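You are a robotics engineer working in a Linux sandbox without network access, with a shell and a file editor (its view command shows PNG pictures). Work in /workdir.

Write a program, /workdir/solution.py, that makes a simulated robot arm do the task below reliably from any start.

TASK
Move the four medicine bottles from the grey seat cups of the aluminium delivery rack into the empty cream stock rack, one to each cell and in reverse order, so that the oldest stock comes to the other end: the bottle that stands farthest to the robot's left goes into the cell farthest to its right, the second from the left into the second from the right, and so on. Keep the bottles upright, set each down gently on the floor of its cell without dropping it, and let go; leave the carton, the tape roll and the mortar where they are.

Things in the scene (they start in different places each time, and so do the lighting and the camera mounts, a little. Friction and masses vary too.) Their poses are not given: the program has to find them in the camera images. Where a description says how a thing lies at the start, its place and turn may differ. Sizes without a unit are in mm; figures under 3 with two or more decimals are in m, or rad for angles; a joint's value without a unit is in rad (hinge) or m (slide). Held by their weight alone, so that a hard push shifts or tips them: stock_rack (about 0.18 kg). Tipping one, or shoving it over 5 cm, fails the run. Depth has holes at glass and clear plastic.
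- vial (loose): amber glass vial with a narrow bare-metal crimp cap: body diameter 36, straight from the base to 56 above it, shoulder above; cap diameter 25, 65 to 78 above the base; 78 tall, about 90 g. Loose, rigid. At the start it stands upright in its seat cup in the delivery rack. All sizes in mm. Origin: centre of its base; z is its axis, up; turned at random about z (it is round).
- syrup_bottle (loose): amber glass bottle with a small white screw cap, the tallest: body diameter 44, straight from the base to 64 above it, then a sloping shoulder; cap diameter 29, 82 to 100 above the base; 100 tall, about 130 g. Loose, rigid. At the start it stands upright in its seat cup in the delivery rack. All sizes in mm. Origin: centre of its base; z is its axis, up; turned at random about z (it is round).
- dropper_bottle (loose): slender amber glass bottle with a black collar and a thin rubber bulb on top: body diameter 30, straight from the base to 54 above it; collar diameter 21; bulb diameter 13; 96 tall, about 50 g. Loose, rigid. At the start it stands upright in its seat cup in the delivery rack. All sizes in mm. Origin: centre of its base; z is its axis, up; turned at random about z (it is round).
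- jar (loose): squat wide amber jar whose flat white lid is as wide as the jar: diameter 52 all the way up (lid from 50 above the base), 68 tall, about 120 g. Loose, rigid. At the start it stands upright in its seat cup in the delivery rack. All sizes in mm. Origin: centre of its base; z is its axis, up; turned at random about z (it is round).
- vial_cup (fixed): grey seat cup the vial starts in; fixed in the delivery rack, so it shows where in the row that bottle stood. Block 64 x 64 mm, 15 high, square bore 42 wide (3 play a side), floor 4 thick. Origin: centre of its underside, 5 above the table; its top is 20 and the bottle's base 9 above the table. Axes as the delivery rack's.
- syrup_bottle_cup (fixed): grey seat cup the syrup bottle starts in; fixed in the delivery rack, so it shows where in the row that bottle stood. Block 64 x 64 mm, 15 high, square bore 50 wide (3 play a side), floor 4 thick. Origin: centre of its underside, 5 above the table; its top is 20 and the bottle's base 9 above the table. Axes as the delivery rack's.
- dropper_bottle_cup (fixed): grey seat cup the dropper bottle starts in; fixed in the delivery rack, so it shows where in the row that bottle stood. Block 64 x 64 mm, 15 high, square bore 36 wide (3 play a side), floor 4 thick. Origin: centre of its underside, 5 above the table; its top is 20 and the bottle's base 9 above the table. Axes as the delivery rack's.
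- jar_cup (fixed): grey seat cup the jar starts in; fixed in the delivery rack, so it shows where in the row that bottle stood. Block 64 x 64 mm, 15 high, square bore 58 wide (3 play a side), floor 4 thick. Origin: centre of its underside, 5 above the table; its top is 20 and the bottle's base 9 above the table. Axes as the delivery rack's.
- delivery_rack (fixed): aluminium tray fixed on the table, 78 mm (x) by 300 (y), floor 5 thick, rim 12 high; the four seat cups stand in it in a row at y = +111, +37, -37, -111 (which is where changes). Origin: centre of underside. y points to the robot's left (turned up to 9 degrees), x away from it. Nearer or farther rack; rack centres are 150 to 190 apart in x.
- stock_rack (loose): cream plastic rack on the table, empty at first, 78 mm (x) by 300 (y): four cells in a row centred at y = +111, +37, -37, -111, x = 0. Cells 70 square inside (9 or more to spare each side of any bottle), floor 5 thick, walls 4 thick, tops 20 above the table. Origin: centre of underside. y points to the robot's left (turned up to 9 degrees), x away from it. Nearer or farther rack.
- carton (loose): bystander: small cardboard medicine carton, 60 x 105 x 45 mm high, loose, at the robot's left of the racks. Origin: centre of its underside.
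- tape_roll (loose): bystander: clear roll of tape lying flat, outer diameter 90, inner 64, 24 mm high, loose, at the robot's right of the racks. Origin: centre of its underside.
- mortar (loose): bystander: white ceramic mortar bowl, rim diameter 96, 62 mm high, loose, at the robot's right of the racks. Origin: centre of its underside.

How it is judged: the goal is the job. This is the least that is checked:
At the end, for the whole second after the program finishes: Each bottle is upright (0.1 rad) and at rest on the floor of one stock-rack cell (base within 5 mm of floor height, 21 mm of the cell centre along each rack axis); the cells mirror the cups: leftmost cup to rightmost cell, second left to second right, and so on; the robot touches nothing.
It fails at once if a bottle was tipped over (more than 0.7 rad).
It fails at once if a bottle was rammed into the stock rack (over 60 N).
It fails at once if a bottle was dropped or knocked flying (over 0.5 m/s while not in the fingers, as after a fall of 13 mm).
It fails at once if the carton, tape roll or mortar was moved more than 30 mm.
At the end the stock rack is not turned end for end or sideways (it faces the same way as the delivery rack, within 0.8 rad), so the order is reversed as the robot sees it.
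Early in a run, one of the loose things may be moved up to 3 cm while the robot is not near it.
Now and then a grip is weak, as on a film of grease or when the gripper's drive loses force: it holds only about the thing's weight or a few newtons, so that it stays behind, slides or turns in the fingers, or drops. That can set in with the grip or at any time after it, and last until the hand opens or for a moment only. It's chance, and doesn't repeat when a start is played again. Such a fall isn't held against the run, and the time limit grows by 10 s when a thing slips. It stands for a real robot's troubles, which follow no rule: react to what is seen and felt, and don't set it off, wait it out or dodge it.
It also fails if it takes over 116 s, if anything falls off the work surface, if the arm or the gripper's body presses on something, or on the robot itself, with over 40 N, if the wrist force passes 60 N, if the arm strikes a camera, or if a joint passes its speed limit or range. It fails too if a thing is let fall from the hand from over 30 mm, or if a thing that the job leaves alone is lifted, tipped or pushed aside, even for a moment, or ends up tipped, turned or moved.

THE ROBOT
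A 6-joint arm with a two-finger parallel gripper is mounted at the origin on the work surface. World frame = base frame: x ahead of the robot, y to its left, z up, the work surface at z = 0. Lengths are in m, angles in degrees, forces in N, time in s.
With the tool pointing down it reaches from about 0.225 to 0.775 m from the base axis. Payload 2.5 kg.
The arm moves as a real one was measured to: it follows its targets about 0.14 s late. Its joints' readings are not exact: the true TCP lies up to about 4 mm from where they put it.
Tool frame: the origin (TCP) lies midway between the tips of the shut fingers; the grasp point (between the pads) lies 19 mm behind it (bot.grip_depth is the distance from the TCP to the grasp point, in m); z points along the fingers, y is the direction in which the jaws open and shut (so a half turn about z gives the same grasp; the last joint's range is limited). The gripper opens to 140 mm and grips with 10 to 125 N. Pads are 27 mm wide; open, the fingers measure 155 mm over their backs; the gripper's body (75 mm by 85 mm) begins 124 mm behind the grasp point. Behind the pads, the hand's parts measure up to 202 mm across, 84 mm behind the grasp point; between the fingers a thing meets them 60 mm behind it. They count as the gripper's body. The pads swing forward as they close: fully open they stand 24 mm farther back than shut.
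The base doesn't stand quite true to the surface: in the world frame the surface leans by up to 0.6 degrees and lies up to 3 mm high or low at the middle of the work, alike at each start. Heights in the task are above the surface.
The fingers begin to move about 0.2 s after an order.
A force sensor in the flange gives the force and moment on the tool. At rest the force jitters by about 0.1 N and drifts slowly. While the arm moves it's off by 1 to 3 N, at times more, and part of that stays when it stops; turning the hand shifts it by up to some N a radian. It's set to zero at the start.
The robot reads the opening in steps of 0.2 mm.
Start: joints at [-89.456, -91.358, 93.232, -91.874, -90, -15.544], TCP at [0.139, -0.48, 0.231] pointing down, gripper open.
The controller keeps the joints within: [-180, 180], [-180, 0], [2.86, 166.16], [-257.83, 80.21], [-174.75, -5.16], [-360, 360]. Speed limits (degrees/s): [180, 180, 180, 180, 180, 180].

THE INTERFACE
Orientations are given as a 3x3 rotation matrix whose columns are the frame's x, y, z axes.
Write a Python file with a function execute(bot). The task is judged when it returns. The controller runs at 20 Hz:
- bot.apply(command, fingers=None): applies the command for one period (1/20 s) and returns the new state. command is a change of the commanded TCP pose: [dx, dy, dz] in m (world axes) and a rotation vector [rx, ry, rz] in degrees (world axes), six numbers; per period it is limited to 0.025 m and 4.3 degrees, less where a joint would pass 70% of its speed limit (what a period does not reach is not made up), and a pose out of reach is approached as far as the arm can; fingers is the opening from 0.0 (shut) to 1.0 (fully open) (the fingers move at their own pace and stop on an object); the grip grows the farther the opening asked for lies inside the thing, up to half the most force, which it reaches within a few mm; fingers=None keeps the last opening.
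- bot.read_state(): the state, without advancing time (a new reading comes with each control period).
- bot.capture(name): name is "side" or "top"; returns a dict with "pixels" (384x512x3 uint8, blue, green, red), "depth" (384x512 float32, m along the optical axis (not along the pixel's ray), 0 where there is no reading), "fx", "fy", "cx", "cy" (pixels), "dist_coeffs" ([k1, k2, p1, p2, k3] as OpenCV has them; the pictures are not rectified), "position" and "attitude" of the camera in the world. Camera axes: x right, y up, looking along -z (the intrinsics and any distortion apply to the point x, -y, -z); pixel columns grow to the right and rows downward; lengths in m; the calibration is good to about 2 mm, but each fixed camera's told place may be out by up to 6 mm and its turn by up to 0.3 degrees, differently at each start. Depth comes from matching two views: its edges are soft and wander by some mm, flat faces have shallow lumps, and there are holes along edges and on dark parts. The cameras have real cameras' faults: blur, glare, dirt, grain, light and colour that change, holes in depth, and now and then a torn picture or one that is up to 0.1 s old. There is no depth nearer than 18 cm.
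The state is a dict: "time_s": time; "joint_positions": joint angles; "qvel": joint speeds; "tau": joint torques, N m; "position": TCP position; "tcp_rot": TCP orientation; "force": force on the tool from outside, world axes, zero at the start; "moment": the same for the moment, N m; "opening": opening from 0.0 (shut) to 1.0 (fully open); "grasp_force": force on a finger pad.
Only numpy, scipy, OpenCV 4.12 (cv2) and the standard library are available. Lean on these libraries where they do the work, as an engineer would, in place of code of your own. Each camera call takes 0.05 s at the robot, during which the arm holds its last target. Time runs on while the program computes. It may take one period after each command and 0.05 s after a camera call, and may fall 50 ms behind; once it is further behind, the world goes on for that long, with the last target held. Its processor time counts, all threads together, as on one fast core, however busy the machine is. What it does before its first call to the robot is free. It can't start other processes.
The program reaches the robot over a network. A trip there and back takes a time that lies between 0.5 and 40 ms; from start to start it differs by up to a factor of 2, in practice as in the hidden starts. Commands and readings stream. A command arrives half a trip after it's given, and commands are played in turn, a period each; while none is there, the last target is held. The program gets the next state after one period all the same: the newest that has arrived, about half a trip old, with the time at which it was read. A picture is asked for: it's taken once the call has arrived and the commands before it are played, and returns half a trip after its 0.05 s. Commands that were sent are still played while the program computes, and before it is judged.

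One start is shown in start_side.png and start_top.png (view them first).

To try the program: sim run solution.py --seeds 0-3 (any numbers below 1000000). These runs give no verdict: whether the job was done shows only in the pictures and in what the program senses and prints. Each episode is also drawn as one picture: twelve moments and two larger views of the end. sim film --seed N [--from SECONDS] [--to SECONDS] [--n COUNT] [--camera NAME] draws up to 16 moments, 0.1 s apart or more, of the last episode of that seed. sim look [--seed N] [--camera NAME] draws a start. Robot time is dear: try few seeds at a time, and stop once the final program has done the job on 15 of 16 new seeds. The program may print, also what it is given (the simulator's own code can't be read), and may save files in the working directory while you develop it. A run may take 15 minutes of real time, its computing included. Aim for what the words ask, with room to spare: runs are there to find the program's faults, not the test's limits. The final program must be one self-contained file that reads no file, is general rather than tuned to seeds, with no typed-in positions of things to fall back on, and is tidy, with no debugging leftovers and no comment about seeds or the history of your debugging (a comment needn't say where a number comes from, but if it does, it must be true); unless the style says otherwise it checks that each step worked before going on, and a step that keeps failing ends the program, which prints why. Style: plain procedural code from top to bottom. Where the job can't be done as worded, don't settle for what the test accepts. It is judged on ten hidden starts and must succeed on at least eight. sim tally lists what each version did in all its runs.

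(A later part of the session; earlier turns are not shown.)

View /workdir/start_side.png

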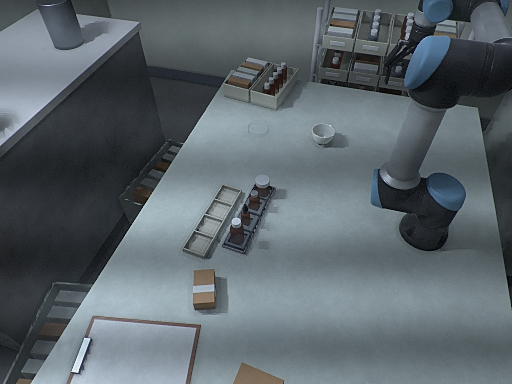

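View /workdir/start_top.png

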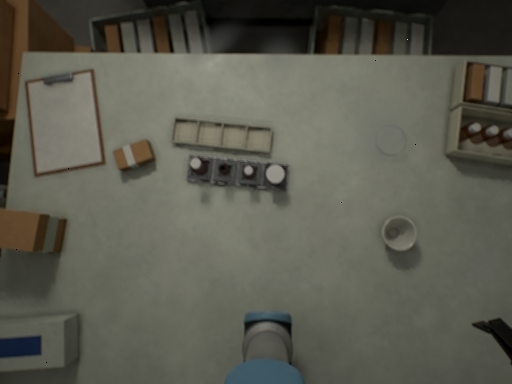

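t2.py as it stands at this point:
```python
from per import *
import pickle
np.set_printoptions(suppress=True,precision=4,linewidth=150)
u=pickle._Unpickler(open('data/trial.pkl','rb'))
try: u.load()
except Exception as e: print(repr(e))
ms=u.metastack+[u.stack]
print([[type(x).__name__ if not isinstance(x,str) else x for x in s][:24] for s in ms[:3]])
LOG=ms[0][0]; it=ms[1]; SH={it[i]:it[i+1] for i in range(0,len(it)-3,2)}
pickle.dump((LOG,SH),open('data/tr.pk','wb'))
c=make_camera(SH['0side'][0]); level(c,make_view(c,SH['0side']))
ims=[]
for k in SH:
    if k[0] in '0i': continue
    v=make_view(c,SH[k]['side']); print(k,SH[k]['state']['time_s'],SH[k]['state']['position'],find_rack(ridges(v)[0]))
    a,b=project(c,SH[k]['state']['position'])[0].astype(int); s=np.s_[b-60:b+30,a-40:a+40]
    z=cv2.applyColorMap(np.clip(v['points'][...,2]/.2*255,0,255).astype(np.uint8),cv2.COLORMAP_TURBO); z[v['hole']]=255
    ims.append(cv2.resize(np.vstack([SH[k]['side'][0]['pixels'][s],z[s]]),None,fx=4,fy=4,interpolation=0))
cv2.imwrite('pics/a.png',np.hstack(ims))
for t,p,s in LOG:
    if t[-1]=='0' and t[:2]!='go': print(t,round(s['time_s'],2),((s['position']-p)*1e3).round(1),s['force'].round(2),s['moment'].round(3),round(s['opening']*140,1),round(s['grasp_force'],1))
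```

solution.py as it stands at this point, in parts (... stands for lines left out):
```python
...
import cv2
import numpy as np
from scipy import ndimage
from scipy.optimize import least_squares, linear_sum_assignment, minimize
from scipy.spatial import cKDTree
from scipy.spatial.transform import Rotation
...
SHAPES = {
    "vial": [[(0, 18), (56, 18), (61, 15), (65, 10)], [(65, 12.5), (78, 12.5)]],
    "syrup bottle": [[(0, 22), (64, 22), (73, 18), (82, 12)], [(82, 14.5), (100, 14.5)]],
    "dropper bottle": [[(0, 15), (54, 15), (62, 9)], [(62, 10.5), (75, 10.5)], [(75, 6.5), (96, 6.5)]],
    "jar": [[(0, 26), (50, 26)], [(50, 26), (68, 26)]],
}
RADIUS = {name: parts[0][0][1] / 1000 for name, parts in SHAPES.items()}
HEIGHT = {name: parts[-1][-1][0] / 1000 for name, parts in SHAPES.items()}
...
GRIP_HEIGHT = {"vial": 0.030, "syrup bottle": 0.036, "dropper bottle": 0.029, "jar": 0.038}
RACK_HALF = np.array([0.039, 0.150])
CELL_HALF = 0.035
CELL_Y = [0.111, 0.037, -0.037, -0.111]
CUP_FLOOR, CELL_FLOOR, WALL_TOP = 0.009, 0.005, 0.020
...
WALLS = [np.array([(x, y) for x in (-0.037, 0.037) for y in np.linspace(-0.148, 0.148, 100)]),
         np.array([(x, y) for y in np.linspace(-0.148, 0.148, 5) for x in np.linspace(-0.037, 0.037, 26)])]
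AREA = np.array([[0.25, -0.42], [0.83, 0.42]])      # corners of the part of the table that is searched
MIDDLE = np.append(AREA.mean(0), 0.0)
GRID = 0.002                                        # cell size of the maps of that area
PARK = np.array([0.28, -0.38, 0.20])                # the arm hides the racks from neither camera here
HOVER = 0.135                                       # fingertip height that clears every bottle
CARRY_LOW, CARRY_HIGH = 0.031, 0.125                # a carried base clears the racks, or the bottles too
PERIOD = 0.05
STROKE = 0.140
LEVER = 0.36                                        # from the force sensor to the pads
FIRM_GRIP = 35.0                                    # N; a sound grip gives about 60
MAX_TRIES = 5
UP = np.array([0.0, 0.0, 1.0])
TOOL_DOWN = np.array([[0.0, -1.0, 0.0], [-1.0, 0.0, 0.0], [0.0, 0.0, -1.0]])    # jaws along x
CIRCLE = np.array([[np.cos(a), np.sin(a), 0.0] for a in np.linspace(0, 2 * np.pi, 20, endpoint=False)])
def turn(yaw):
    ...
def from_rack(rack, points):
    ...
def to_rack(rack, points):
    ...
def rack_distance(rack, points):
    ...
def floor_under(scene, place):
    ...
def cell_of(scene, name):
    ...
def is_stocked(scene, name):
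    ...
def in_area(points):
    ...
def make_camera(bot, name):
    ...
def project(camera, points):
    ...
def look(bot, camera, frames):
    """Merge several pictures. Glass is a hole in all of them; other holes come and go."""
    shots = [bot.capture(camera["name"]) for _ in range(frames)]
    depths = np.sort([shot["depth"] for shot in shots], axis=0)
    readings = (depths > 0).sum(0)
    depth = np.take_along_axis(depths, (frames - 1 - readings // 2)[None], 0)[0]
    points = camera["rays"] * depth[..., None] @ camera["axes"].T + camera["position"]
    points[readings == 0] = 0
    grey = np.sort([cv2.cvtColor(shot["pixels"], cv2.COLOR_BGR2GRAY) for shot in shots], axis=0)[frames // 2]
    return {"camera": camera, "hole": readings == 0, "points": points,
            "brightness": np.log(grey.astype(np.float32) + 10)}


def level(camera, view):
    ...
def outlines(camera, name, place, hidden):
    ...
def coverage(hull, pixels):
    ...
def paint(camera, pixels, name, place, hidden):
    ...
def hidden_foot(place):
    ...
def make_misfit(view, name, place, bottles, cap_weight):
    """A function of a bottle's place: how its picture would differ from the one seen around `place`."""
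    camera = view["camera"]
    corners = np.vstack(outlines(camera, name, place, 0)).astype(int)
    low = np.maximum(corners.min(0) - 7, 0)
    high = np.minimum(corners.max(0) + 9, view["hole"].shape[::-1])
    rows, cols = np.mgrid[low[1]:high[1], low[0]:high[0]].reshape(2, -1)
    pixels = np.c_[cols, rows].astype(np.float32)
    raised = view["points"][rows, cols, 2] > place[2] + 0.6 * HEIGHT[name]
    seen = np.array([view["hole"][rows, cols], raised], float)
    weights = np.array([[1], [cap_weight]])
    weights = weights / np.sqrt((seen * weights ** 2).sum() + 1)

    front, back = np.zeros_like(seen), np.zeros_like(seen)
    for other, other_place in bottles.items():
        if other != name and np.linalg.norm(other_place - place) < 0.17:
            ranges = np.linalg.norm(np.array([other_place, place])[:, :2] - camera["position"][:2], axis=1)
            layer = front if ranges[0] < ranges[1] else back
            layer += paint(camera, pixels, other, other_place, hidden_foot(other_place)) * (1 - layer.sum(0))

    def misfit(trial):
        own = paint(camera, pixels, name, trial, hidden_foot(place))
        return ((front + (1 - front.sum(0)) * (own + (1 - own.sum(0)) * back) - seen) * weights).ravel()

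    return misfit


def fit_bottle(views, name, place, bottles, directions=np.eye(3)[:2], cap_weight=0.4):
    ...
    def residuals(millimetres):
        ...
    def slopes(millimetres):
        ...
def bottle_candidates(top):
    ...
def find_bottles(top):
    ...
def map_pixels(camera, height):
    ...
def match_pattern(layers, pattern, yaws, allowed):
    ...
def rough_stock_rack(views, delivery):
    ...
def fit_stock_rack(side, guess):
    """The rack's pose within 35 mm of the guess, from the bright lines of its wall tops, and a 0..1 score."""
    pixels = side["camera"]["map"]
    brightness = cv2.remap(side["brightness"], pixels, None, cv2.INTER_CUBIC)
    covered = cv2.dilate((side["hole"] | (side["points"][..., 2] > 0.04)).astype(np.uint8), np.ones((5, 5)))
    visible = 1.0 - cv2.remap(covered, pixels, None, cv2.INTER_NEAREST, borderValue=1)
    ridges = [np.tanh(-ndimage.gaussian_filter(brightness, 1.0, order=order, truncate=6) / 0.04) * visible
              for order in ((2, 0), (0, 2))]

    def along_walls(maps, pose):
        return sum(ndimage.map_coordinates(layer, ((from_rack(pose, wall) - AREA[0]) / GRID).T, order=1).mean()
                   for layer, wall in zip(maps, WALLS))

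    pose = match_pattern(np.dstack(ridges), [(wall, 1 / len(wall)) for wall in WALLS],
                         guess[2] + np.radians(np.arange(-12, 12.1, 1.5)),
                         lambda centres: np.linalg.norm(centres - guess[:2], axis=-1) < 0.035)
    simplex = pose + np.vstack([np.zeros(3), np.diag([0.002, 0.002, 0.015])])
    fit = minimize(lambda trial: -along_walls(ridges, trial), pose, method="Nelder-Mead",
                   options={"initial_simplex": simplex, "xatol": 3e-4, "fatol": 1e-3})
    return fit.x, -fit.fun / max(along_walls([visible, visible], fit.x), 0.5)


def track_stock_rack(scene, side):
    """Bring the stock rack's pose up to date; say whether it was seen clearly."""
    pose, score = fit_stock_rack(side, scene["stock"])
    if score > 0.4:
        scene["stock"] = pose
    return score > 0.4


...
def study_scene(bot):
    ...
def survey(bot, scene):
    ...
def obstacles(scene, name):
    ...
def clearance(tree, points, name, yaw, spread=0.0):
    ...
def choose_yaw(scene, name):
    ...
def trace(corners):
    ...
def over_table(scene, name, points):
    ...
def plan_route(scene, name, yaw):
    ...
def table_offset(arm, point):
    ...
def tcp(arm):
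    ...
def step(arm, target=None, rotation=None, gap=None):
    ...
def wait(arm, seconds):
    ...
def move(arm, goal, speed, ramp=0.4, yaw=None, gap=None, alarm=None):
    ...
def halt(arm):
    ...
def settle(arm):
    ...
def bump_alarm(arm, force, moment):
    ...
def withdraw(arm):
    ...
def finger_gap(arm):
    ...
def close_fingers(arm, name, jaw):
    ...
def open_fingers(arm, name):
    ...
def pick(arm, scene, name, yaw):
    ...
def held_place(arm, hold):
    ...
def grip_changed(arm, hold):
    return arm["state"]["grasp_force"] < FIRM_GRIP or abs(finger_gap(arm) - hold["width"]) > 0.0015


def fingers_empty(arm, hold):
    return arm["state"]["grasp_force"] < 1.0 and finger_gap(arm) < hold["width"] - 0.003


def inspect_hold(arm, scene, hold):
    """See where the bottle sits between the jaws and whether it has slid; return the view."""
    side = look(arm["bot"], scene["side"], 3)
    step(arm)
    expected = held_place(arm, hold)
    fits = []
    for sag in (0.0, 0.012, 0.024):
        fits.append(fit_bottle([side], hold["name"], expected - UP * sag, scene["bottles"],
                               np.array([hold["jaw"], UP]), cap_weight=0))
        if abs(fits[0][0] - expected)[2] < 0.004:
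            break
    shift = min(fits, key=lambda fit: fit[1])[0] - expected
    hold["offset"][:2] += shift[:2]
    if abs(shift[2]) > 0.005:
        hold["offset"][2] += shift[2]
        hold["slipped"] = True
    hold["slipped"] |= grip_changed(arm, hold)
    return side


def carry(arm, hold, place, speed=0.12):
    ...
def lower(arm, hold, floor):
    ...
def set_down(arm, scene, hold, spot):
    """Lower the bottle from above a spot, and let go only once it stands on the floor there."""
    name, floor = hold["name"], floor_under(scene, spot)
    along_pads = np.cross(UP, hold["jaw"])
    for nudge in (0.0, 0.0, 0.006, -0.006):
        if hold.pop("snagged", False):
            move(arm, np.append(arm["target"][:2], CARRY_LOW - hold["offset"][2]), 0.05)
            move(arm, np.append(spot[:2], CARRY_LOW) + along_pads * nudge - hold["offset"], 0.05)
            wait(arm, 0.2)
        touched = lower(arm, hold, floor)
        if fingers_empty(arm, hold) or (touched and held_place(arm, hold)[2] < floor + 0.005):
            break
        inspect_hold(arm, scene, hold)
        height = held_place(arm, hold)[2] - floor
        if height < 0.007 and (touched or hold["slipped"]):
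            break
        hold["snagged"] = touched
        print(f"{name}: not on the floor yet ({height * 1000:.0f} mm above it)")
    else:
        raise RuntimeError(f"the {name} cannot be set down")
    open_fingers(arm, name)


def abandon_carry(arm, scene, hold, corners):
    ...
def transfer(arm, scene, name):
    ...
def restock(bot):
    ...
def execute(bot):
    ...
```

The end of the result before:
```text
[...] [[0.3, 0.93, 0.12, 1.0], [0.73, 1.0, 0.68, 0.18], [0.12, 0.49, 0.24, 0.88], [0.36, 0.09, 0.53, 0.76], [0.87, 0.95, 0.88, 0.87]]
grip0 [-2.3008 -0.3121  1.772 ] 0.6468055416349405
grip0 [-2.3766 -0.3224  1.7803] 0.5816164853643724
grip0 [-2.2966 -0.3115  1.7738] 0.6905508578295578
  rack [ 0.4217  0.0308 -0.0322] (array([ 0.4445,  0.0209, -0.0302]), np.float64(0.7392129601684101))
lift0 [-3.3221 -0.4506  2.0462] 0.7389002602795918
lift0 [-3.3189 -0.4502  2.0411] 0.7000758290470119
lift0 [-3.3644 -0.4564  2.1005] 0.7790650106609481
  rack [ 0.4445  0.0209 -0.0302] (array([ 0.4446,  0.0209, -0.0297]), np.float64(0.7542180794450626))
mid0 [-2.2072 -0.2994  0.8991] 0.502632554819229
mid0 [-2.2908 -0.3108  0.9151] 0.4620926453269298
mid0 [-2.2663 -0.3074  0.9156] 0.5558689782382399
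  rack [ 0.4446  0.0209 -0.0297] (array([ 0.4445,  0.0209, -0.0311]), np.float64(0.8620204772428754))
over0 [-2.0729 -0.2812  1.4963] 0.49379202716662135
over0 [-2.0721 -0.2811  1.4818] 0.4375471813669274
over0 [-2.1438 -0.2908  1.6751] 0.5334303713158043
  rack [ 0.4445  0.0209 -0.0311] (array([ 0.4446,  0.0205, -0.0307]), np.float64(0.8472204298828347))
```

```bash
cd /workdir; python3 - <<'E'
s=open('solution.py').read()
a=s.index('    fits = []\n    for sag'); b=s.index('    hold["offset"][:2] += shift')
s=s[:a]+'''    seen, _ = fit_bottle([side], hold["name"], expected, scene["bottles"], np.array([hold["jaw"], UP]), cap_weight=0)
    shift = seen - expected
'''+s[b:]
s=s.replace("within 35 mm of the guess","within 50 mm of the guess").replace("axis=-1) < 0.035)","axis=-1) < 0.05)").replace("score > 0.4","score > 0.55")
s=s.replace("corners.max(0) + 9","corners.max(0) + 10")
open('solution.py','w').write(s)
E
cat > hooks.py <<'E'

import pickle, sys
np.set_printoptions(suppress=True,precision=1,linewidth=150)
LOG=[]; SHOTS=[]; T=[0]; G=globals()
_step=step
def step(arm,*a,**k):
    _step(arm,*a,**k); s=arm['state']; T[0]=s['time_s']
    f=sys._getframe(1)
    while f.f_code.co_name in('move','wait','halt','settle','w'): f=f.f_back
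    LOG.append((f.f_code.co_name,s['time_s'],arm['target'].copy(),tcp(arm),s['force'],s['moment'],s['opening']*140,s['grasp_force']))
_look=look
def look(bot,c,n):
    v=_look(bot,c,n); SHOTS.append((T[0],sys._getframe(1).f_code.co_name,{k:np.copy(x) for k,x in c.items() if k not in('rays','map')},v['hole'],v['points'][...,2].astype(np.float16),(np.exp(v['brightness'])-10).round().astype(np.uint8))); return v
_fb=fit_bottle; OUT=[]
def fit_bottle(*a,**k):
    r=_fb(*a,**k); c=sys._getframe(1).f_code.co_name
    if c in('inspect_hold','pick'): OUT.append('%s%s'%(c[0],((r[0]-a[2])*1e3).round(1)))
    return r
_fr=fit_stock_rack
def fit_stock_rack(s,g):
    r=_fr(s,g); d=np.linalg.norm(r[0][:2]-g[:2])*1e3
    if d>1.5 or r[1]<.65: OUT.append('rack(%.0fmm,%.2f)'%(d,r[1]))
    return r
_lo=lower
def lower(arm,hold,floor):
    i=len(LOG); r=_lo(arm,hold,floor); OUT.append('touch=%s h=%.1f F=%.0f'%(r,(held_place(arm,hold)[2]-floor)*1e3,max([l[4][2] for l in LOG[i:]]+[0]))); return r
_tr=transfer
def transfer(arm,scene,name):
    t=T[0]
    try: _tr(arm,scene,name)
    finally: print('%.1f-%.1f'%(t,T[0]),name,'aim',scene['aim'][:2]*1e3,' '.join(OUT)); OUT.clear()
_sv=survey; SC=[None]
def survey(bot,scene):
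    SC[0]=scene; _sv(bot,scene)
_ex=execute
def execute(bot):
    try: _ex(bot)
    finally:
        sc=SC[0]
        print('end',[(n[:3],((to_rack(sc['stock'],p)-[0,sc['cell_y'][n]])*1e3).round(1).tolist()) for n,p in sc['bottles'].items()],(sc['stock']*1e3).round(),(sc['delivery']*1e3).round())
        f='data/run_%d.pkl'%int(sc['delivery'][0]*1e5); print(f)
        pickle.dump((LOG,SHOTS[-70:],{k:v for k,v in sc.items() if k not in('top','side')}),open(f,'wb'))
E
cat solution.py hooks.py > dev.py; sim run dev.py --seeds 1-3
```

```text
seed 1: ran (88.2 s, 4.82 s of it while the program computed)
  peaks (forces smoothed over 0.04 s; joint_speed as a share of its limit): {'wrist_N': 15.85, 'joint_speed': 0.36}
  printed:
    0.0-17.4 syrup bottle aim [5.5 0.8] p[-0.5  1.2  0. ] i[-5.5 -0.8  1.6] rack(25mm,0.75) i[0.4 0.1 0.7] i[1.  0.1 1.1] touch=True h=-0.5 F=6
    19.3-33.4 vial aim [5.6 0.8] p[0.  0.4 0. ] i[-0.1 -0.   0.8] i[0.8 0.1 1.5] touch=True h=-1.0 F=8
    35.5-50.4 jar aim [6.2 0.8] p[-0.5  1.   0. ] i[-0.6 -0.1  1.3] i[1.6 0.2 4.8] i[0.1 0.  3.6] touch=True h=-1.3 F=7
    dropper bottle: slipped or bumped, setting it down
    52.6-67.4 dropper bottle aim [4.6 0.6] p[-0.2 -1.1  0. ] i[1.6 0.2 1.7] i[0.7 0.1 1. ] i[-0.  -0.   7.2] touch=True h=5.8 F=20 i[-0.  -0.  -0.2]
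    69.9-83.6 dropper bottle aim [3.6 0.5] p[ 0.6 -1.5  0. ] i[0.9 0.1 0.4] i[-1.4 -0.2  0.9] i[0.7 0.1 0.7] touch=True h=-0.2 F=9
    Done: all four bottles stand in their cells, in reverse order.
    end [('jar', [0.7, -0.9]), ('syr', [1.5, 2.0]), ('dro', [-0.3, 0.2]), ('via', [1.1, 1.1])] [444.  20. -31.] [684. -37. 136.]
    data/run_68416.pkl
seed 2: ran (78.28 s, 5.33 s of it while the program computed)
  peaks (forces smoothed over 0.04 s; joint_speed as a share of its limit): {'wrist_N': 20.39, 'joint_speed': 0.43}
  printed:
    0.0-16.2 dropper bottle aim [-4.   0.5] rack(4mm,0.83) p[-0.4 -0.   0. ] i[ 4.  -0.5  3.3] rack(18mm,0.84) i[ 2.6 -0.3 -0.9] i[ 0.  -0.   1.1] touch=True h=-0.3 F=5
    18.6-32.3 vial aim [-5.3  0.7] p[-0.2 -0.2  0. ] i[ 1.3 -0.2  1.9] i[ 0.8 -0.1  0. ] touch=True h=-0.4 F=4
    34.7-51.9 jar aim [-4.3  0.5] p[0.4 0.3 0. ] i[-1.   0.1  1.8] i[ 1.5 -0.2  1.6] i[-0.3  0.   3.1] i[-4.1  0.5  3.7] i[-0.3  0.   4. ] touch=True h=-0.6 F=3
    54.4-73.2 syrup bottle aim [-6.9  0.9] p[0.1 0.1 0. ] i[ 2.7 -0.3  1.1] i[ 0.3 -0.   0.4] i[-0.5  0.1  1.7] i[-3.3  0.4  3.3] rack(2mm,0.71) i[ 0.2 -0.   3.1] touch=True h=-0.7 F=3
    Done: all four bottles stand in their cells, in reverse order.
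    end [('syr', [1.8, -2.0]), ('jar', [4.4, -2.0]), ('via', [0.6, -1.6]), ('dro', [-1.1, -0.6])] [ 739.  -48. -129.] [ 494. -116. -127.]
    data/run_49360.pkl
seed 3: ran (79.0 s, 2.94 s of it while the program computed)
  peaks (forces smoothed over 0.04 s; joint_speed as a share of its limit): {'wrist_N': 10.52, 'joint_speed': 0.38}
  printed:
    0.0-18.9 vial aim [0.8 0. ] rack(3mm,0.88) p[0.  0.2 0. ] i[-0.8 -0.   1.9] rack(22mm,0.71) i[1.  0.  1.9] rack(1mm,0.62) i[-1.1 -0.   2.8] i[0.4 0.  2.4] touch=True h=-1.5 F=5
    20.9-35.2 jar aim [2.3 0. ] p[-0.4  0.2  0. ] i[-1.5 -0.   3.3] i[1.2 0.  2. ] i[-1.1 -0.   2.3] touch=True h=-0.8 F=7
    syrup bottle: not on the floor yet (15 mm above it)
    syrup bottle: not on the floor yet (15 mm above it)
    syrup bottle: not on the floor yet (15 mm above it)
    37.3-58.2 syrup bottle aim [1.9 0. ] p[-0.   0.6  0. ] i[0.4 0.  3.7] rack(18mm,0.70) i[0.3 0.  3. ] touch=True h=14.9 F=8 i[0.7 0.  2.6] touch=True h=14.9 F=8 i[-0.8 -0.   3.3] touch=True h=14.9 F=10 i[0.5 0.  2.1] touch=True h=-0.1 F=6
    jar: not on the floor yet (15 mm above it)
    jar: not on the floor yet (15 mm above it)
    jar: not on the floor yet (15 mm above it)
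    jar: not on the floor yet (15 mm above it)
    60.5-77.7 jar aim [2.3 0. ] p[-0.4 -1.6  0. ] i[-0.4 -0.   1.8] i[-0.2 -0.   2.8] touch=True h=15.0 F=9 i[0.7 0.  2.1] touch=True h=15.0 F=10 i[0.3 0.  1.9] touch=True h=15.1 F=12 i[0.  0.  2.3] touch=True h=14.9 F=7 i[-0.3 -0.   2.3]
    Stopped: the jar cannot be set down.
    end [('dro', [199.3, -208.6]), ('syr', [0.3, -6.5]), ('jar', [1.2, -18.0]), ('via', [0.6, -17.3])] [ 502.   12. -107.] [688.   4.  16.]
    data/run_68791.pkl
seed 1 drawn, picture: /workdir/pics/film_10_1.png
seed 2 drawn, picture: /workdir/pics/film_10_2.png
seed 3 drawn, picture: /workdir/pics/film_10_3.png
3 run
```

View /workdir/pics/film_10_3.png

```bash
cd /workdir; cat > show.py <<'E'
import solution as S, pickle,sys,numpy as np,cv2
np.set_printoptions(suppress=True,precision=4,linewidth=150)
def load(f): return pickle.load(open('data/run_%s.pkl'%f,'rb'))
def view(sh):
    t,fn,c,hole,z,g=sh; c=dict(c); c['map']=S.map_pixels(c,.02)
    P=np.zeros((384,512,3)); P[...,2]=z
    return {'camera':c,'hole':hole,'points':P,'brightness':np.log(g.astype(np.float32)+10)}
if __name__=='__main__':
    LOG,SH,sc=load(sys.argv[1]); t0,t1=map(float,sys.argv[2:4]); ims=[]
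    for sh in SH:
        if not t0<=sh[0]<=t1 or sh[2]['name']!='side': continue
        v=view(sh); p,s=S.fit_stock_rack(v,sc['stock']); print(round(sh[0],1),sh[1],p,round(s,2))
        a,b=S.project(v['camera'],np.append((sc['stock'][:2]+sc['delivery'][:2])/2,.04))[0].astype(int)
        im=cv2.cvtColor(sh[5],8); im[sh[3]]=im[sh[3]]//2+np.uint8([0,0,100])
        im=cv2.resize(im[b-65:b+60,a-65:a+65],None,fx=3,fy=3,interpolation=2)
        for w in S.WALLS:
            for q in (S.project(v['camera'],np.c_[S.from_rack(p,w),np.full(len(w),.02)])[::4]-[a-65,b-65])*3+1: cv2.circle(im,tuple(q.round().astype(int).tolist()),0,(0,255,0))
        cv2.putText(im,'%.1f %s'%sh[:2],(5,15),0,.5,(0,255,255)); ims.append(im)
    ims=ims[:12]; ims+=[ims[0]*0]*(-len(ims)%4)
    cv2.imwrite('pics/a.png',np.vstack([np.hstack(ims[i:i+4]) for i in range(0,len(ims),4)]))
E
python3 show.py 68791 15 62
python3 - <<'E'
from show import *
for f,t0,t1 in(('68416',61,66),):
    LOG,SH,sc=load(f)
    for l in LOG:
        if t0<l[1]<t1: print(l[0],round(l[1],2),(l[3]*1e3).round(1),l[4].round(1),l[5].round(2),round(l[6],1),round(l[7],1))
E
```

View /workdir/pics/a.png

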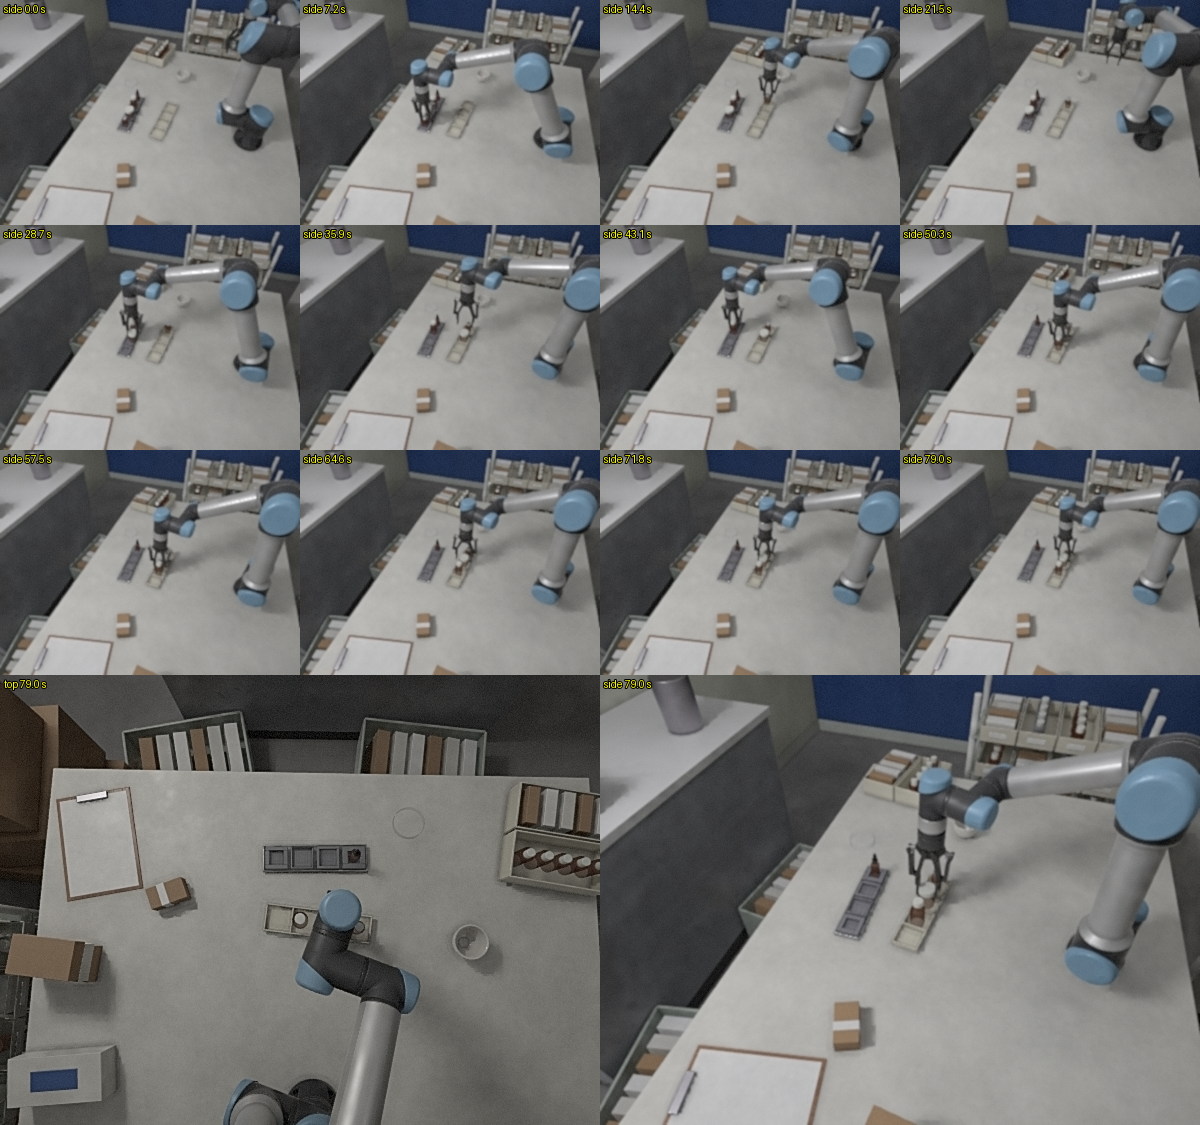

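```text
20.9 survey [ 0.5007 -0.0067 -0.1026] 0.91
23.9 pick [ 0.5009 -0.0067 -0.101 ] 0.87
27.6 inspect_hold [ 0.5006 -0.0066 -0.1043] 0.88
28.8 inspect_hold [ 0.5004 -0.0065 -0.1058] 0.85
31.3 inspect_hold [ 0.5001 -0.0064 -0.1097] 0.82
37.3 survey [ 0.5023  0.0117 -0.1038] 0.77
40.1 pick [ 0.5023  0.0117 -0.1033] 0.7
43.8 inspect_hold [ 0.5023  0.0117 -0.1037] 0.7
46.5 inspect_hold [ 0.5016  0.0118 -0.1116] 0.67
47.8 inspect_hold [ 0.502   0.012  -0.1044] 0.65
50.5 inspect_hold [ 0.502   0.0119 -0.1043] 0.69
53.1 inspect_hold [ 0.5017  0.0119 -0.1079] 0.66
60.5 survey [ 0.5023  0.0121 -0.1021] 0.77
carry 61.01 [ 644.2 -145.6   60.3] [ 0.2 -0.5 -0.7] [-0.   -0.01  0.  ] 26.6 61.2
carry 61.06 [ 644.2 -145.5   60.3] [-0.2 -0.8 -0.6] [-0.   -0.03 -0.  ] 26.6 61.2
carry 61.11 [ 644.  -145.2   60.3] [-0.1 -0.5 -0.5] [-0.03 -0.03 -0.01] 26.6 61.2
carry 61.16 [ 643.7 -144.5   60.3] [-0.  -0.7 -0.6] [-0.05 -0.03 -0.  ] 26.6 61.2
carry 61.21 [ 643.  -143.1   60.2] [ 0.2 -0.5 -0.4] [-0.07 -0.03  0.  ] 26.6 61.2
carry 61.26 [ 642.  -141.    60.2] [ 0.  -1.2 -0.4] [-0.07 -0.05 -0.  ] 26.6 61.2
carry 61.31 [ 640.6 -138.1   60.2] [ 0.3 -1.5 -0. ] [-0.08 -0.04 -0.  ] 26.6 61.2
carry 61.36 [ 638.8 -134.3   60.2] [-0.4 -1.5 -0.8] [-0.06 -0.03  0.  ] 26.6 61.2
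carry 61.41 [ 636.7 -129.9   60.2] [ 0.1 -0.3 -0.4] [-0.05 -0.02 -0.  ] 26.6 61.2
carry 61.46 [ 634.4 -125.    60.3] [-0.  -1.2 -0.4] [-0.01 -0.02 -0.  ] 26.6 61.2
carry 61.51 [ 632.  -119.8   60.3] [ 0.3 -1.9 -0.2] [-0.01 -0.01  0.01] 26.6 61.2
carry 61.56 [ 629.5 -114.5   60.3] [ 0.8 -1.  -1.1] [-0.01 -0.02  0.  ] 26.6 61.2
carry 61.61 [ 626.9 -109.2   60.3] [-0.  -0.5 -0.3] [ 0.   -0.01 -0.  ] 26.6 61.2
carry 61.66 [ 624.4 -103.8   60.3] [-0.6 -0.9 -0.1] [ 0.01 -0.   -0.01] 26.6 61.2
carry 61.71 [621.8 -98.4  60.3] [ 0.7 -0.9 -0.7] [-0.01 -0.02  0.  ] 26.6 61.2
carry 61.76 [619.3 -93.   60.3] [ 0.2 -0.4 -0.5] [ 0.01 -0.02 -0.01] 26.6 61.2
carry 61.81 [616.7 -87.6  60.3] [ 0.8 -0.6 -0.2] [ 0.   -0.01 -0.  ] 26.6 61.2
carry 61.86 [614.1 -82.2  60.3] [-0.3 -0.5  0.5] [ 0.01 -0.01  0.01] 26.6 61.2
carry 61.91 [611.6 -76.8  60.3] [-0.3  0.1 -0.1] [-0.   -0.01  0.  ] 26.6 61.2
carry 61.96 [609.  -71.4  60.3] [-0.3 -0.6 -1.2] [ 0.01 -0.   -0.01] 26.6 61.2
carry 62.01 [606.4 -66.   60.3] [ 0.5 -0.8  0. ] [-0.   -0.01  0.01] 26.6 61.2
carry 62.06 [603.8 -60.6  60.3] [-0.4 -1.  -0.7] [-0.   -0.01  0.  ] 26.6 61.2
carry 62.11 [601.3 -55.2  60.3] [ 0.4 -1.2 -0.5] [ 0.   -0.01  0.  ] 26.6 61.2
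carry 62.16 [598.7 -49.8  60.3] [ 0.4 -0.5 -0.5] [ 0.01 -0.02 -0.  ] 26.6 61.2
carry 62.21 [596.1 -44.4  60.3] [ 0.4 -1.1 -0.6] [ 0.01 -0.01  0.01] 26.6 61.2
carry 62.26 [593.6 -39.   60.3] [-0.5 -0.7  0. ] [ 0.   -0.02  0.  ] 26.6 61.2
carry 62.31 [591.  -33.6  60.3] [-0.4 -0.7 -0.1] [-0.   -0.01  0.01] 26.6 61.2
carry 62.36 [588.4 -28.2  60.3] [ 0.1 -0.6 -1.1] [ 0.01 -0.01 -0.01] 26.6 61.2
carry 62.41 [585.9 -22.8  60.3] [ 0.3 -0.  -1.1] [ 0.01 -0.01  0.  ] 26.6 61.2
carry 62.46 [583.3 -17.4  60.3] [ 0.1 -0.1 -0.8] [ 0.01 -0.01  0.01] 26.6 61.2
carry 62.51 [580.7 -12.   60.3] [-0.2 -0.6 -0.7] [ 0.   -0.02 -0.01] 26.6 61.2
carry 62.56 [578.1  -6.6  60.3] [ 0.3 -0.8 -0. ] [ 0.   -0.01  0.  ] 26.6 61.2
carry 62.61 [575.6  -1.2  60.3] [ 0.1 -0.2 -1.1] [ 0.01 -0.01 -0.  ] 26.6 61.2
carry 62.66 [573.    4.2  60.3] [-0.1 -0.4 -0.7] [ 0.   -0.01  0.01] 26.6 61.2
carry 62.71 [570.4   9.6  60.3] [ 0.7 -0.8 -0.9] [ 0.01 -0.01  0.  ] 26.6 61.2
carry 62.76 [567.9  15.   60.3] [ 0.  -1.2 -0.9] [-0.   -0.01  0.  ] 26.6 61.2
carry 62.81 [565.3  20.4  60.3] [ 0.3 -0.4 -1.1] [ 0.01 -0.02  0.  ] 26.6 61.2
carry 62.86 [562.7  25.8  60.3] [-0.5  0.1 -0.2] [ 0.01 -0.01 -0.01] 26.6 61.2
carry 62.91 [560.1  31.2  60.3] [ 0.2 -0.  -0.4] [ 0.   -0.01  0.01] 26.6 61.2
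carry 62.96 [557.6  36.6  60.3] [-0.1 -0.9  0.2] [ 0.01 -0.02  0.01] 26.6 61.2
carry 63.01 [555.   42.   60.3] [-0.1 -0.6 -0.4] [ 0.   -0.01  0.01] 26.6 61.2
carry 63.06 [552.4  47.4  60.3] [-0.9 -0.9 -0.2] [ 0.   -0.01 -0.01] 26.6 61.2
carry 63.11 [549.9  52.8  60.3] [-0.1 -1.  -0.3] [ 0.   -0.01 -0.  ] 26.6 61.2
carry 63.16 [547.3  58.2  60.3] [ 0.4 -0.2 -0.5] [ 0.01 -0.01 -0.01] 26.6 61.2
carry 63.21 [544.7  63.6  60.3] [ 0.5 -0.7 -0.4] [-0.   -0.01 -0.  ] 26.6 61.2
carry 63.26 [542.2  69.   60.3] [ 0.3 -1.1  0.2] [ 0.01 -0.01  0.01] 26.6 61.2
carry 63.31 [539.6  74.4  60.3] [ 0.8 -1.1 -0.1] [ 0.   -0.01  0.  ] 26.6 61.2
carry 63.36 [537.   79.8  60.3] [-0.4 -0.7 -0.1] [-0.   -0.01 -0.01] 26.6 61.2
carry 63.41 [534.4  85.2  60.3] [ 0.2 -0.4 -0.5] [ 0.01 -0.    0.  ] 26.6 61.2
carry 63.46 [531.9  90.6  60.3] [-0.7 -0.1 -0.9] [ 0.02 -0.02  0.01] 26.6 61.2
carry 63.51 [529.3  96.   60.3] [ 0.1 -1.1 -0.5] [ 0.01 -0.01  0.  ] 26.6 61.2
carry 63.56 [526.7 101.4  60.3] [-0.1 -0.5 -0.5] [ 0.01 -0.01 -0.01] 26.6 61.2
carry 63.61 [524.2 106.7  60.3] [-0.5 -0.2  0.1] [ 0.01 -0.01  0.  ] 26.6 61.2
carry 63.66 [521.6 112.   60.3] [-0.7 -0.6 -0.3] [ 0.03  0.   -0.01] 26.6 61.2
carry 63.71 [519.2 117.1  60.3] [-0.1  0.1 -0.1] [0.04 0.01 0.  ] 26.6 61.2
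carry 63.76 [517.1 121.8  60.4] [-0.2  0.   0.2] [0.06 0.01 0.  ] 26.6 61.2
carry 63.81 [515.1 125.8  60.3] [-0.1  0.8 -0.3] [0.08 0.02 0.  ] 26.6 61.2
carry 63.86 [513.5 129.1  60.3] [ 0.2  0.2 -0.3] [0.08 0.02 0.01] 26.6 61.2
carry 63.91 [512.3 131.5  60.3] [-0.6  0.5  0. ] [ 0.08  0.03 -0.01] 26.6 61.2
carry 63.96 [511.5 133.2  60.3] [-0.8  0.  -0.6] [ 0.07  0.03 -0.  ] 26.6 61.2
carry 64.01 [511.1 134.1  60.3] [ 0.  -0.5 -0.8] [0.05 0.01 0.  ] 26.6 61.2
carry 64.06 [510.8 134.7  60.3] [-0.2 -0.5 -0.6] [ 0.03  0.   -0.01] 26.6 61.2
carry 64.11 [510.7 134.9  60.3] [ 0.4 -0.5 -0.7] [ 0.02 -0.    0.01] 26.6 61.2
carry 64.16 [510.6 135.   60.3] [-0.  -0.7 -0.5] [ 0.02 -0.01  0.01] 26.6 61.2
inspect_hold 64.38 [510.6 135.1  60.3] [-0.2 -0.9 -0.5] [ 0.   -0.01 -0.  ] 26.6 61.2
lower 64.53 [510.6 135.1  60.3] [-0.  -0.7 -0.1] [0. 0. 0.] 26.6 61.2
lower 64.58 [510.7 135.1  59.8] [-0.  -0.4  0.1] [ 0.   -0.02 -0.01] 26.6 61.2
lower 64.63 [510.7 135.1  58.4] [ 0.8  0.1 -0.1] [ 0.01 -0.03  0.01] 26.6 61.2
lower 64.68 [510.6 135.1  56.4] [0.4 0.3 0.3] [ 0.   -0.01 -0.  ] 26.6 61.2
lower 64.73 [510.6 135.1  54.5] [ 0.2 -0.  -0.1] [-0. -0.  0.] 26.6 61.2
lower 64.78 [510.5 135.1  52.8] [-0.2 -0.4  0.3] [-0.   -0.02  0.  ] 26.6 61.2
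lower 64.83 [510.5 135.1  51.3] [-0.1  0.8  0.7] [-0.   -0.01  0.  ] 26.6 61.2
lower 64.88 [510.5 135.1  50.1] [ 0.5 -0.3  0.1] [ 0.01 -0.01 -0.01] 26.6 61.2
lower 64.93 [510.5 135.1  49.1] [-0.1 -0.1 -0.3] [-0.   -0.01 -0.01] 26.6 61.2
lower 64.98 [510.5 135.1  48.3] [ 0.1 -0.   0.2] [ 0.   -0.01  0.  ] 26.6 61.2
lower 65.03 [510.5 135.1  47.7] [-0.  -0.1  0.5] [-0.   -0.01 -0.  ] 26.6 61.2
lower 65.08 [510.5 135.1  47.1] [ 0.1 -0.2  0. ] [ 0.   -0.01  0.  ] 26.6 61.2
lower 65.13 [510.5 135.1  46.6] [ 0.  -0.3 -0.4] [ 0.01 -0.01 -0.  ] 26.6 61.2
lower 65.18 [510.6 135.1  46.1] [ 0.1 -0.  -0.3] [ 0.01 -0.01 -0.01] 26.6 61.2
lower 65.23 [510.5 135.1  45.5] [ 0.1 -0.1 -0.1] [ 0.01 -0.01 -0.  ] 26.6 61.2
lower 65.28 [510.5 135.1  45. ] [-0.   0.2  0. ] [ 0.   -0.01 -0.  ] 26.6 61.2
lower 65.33 [510.6 135.1  44.5] [ 0.3  0.1 -0.2] [ 0.   -0.01  0.  ] 26.6 61.2
lower 65.38 [510.6 135.1  44. ] [ 0.   0.1 -0.3] [ 0.01 -0.01 -0.  ] 26.6 61.2
lower 65.43 [510.6 135.1  43.5] [-0.1  0.1 -0.1] [ 0.01 -0.01 -0.01] 26.6 61.2
lower 65.48 [510.6 135.1  43. ] [-0.6  0.1 -0.1] [ 0.01 -0.01 -0.01] 26.6 61.2
lower 65.53 [510.6 135.1  42.5] [-0.6  0.3 -0.1] [-0.   -0.01 -0.01] 26.6 61.2
lower 65.58 [510.6 135.1  42. ] [-0.1 -0.1  0.2] [ 0.   -0.01 -0.01] 26.6 61.2
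lower 65.63 [510.6 135.1  41.5] [-0.2 -0.1 -0. ] [ 0.   -0.01 -0.  ] 26.6 61.2
lower 65.68 [510.6 135.1  41. ] [-0.4  0.7  0.3] [ 0.   -0.   -0.01] 26.6 61.2
lower 65.73 [510.6 135.1  40.5] [-0.5  0.3  0.4] [ 0.   -0.01 -0.01] 26.6 61.2
lower 65.78 [510.6 135.1  40. ] [-0.5 -0.3 -0.1] [-0.   -0.   -0.01] 26.6 61.2
lower 65.83 [510.6 135.1  39.5] [-1.  -0.1  0.1] [-0.   -0.01 -0.01] 26.6 61.2
lower 65.88 [510.6 135.1  39. ] [-0.8 -0.4  0.1] [-0.01 -0.01 -0.01] 26.6 61.2
lower 65.93 [510.6 135.1  38.5] [-0.5 -0.7  0.1] [ 0.    0.   -0.01] 26.6 61.2
lower 65.98 [510.6 135.1  37.7] [-0.2 -0.7  0.2] [-0.01 -0.02 -0.01] 26.6 61.2
```

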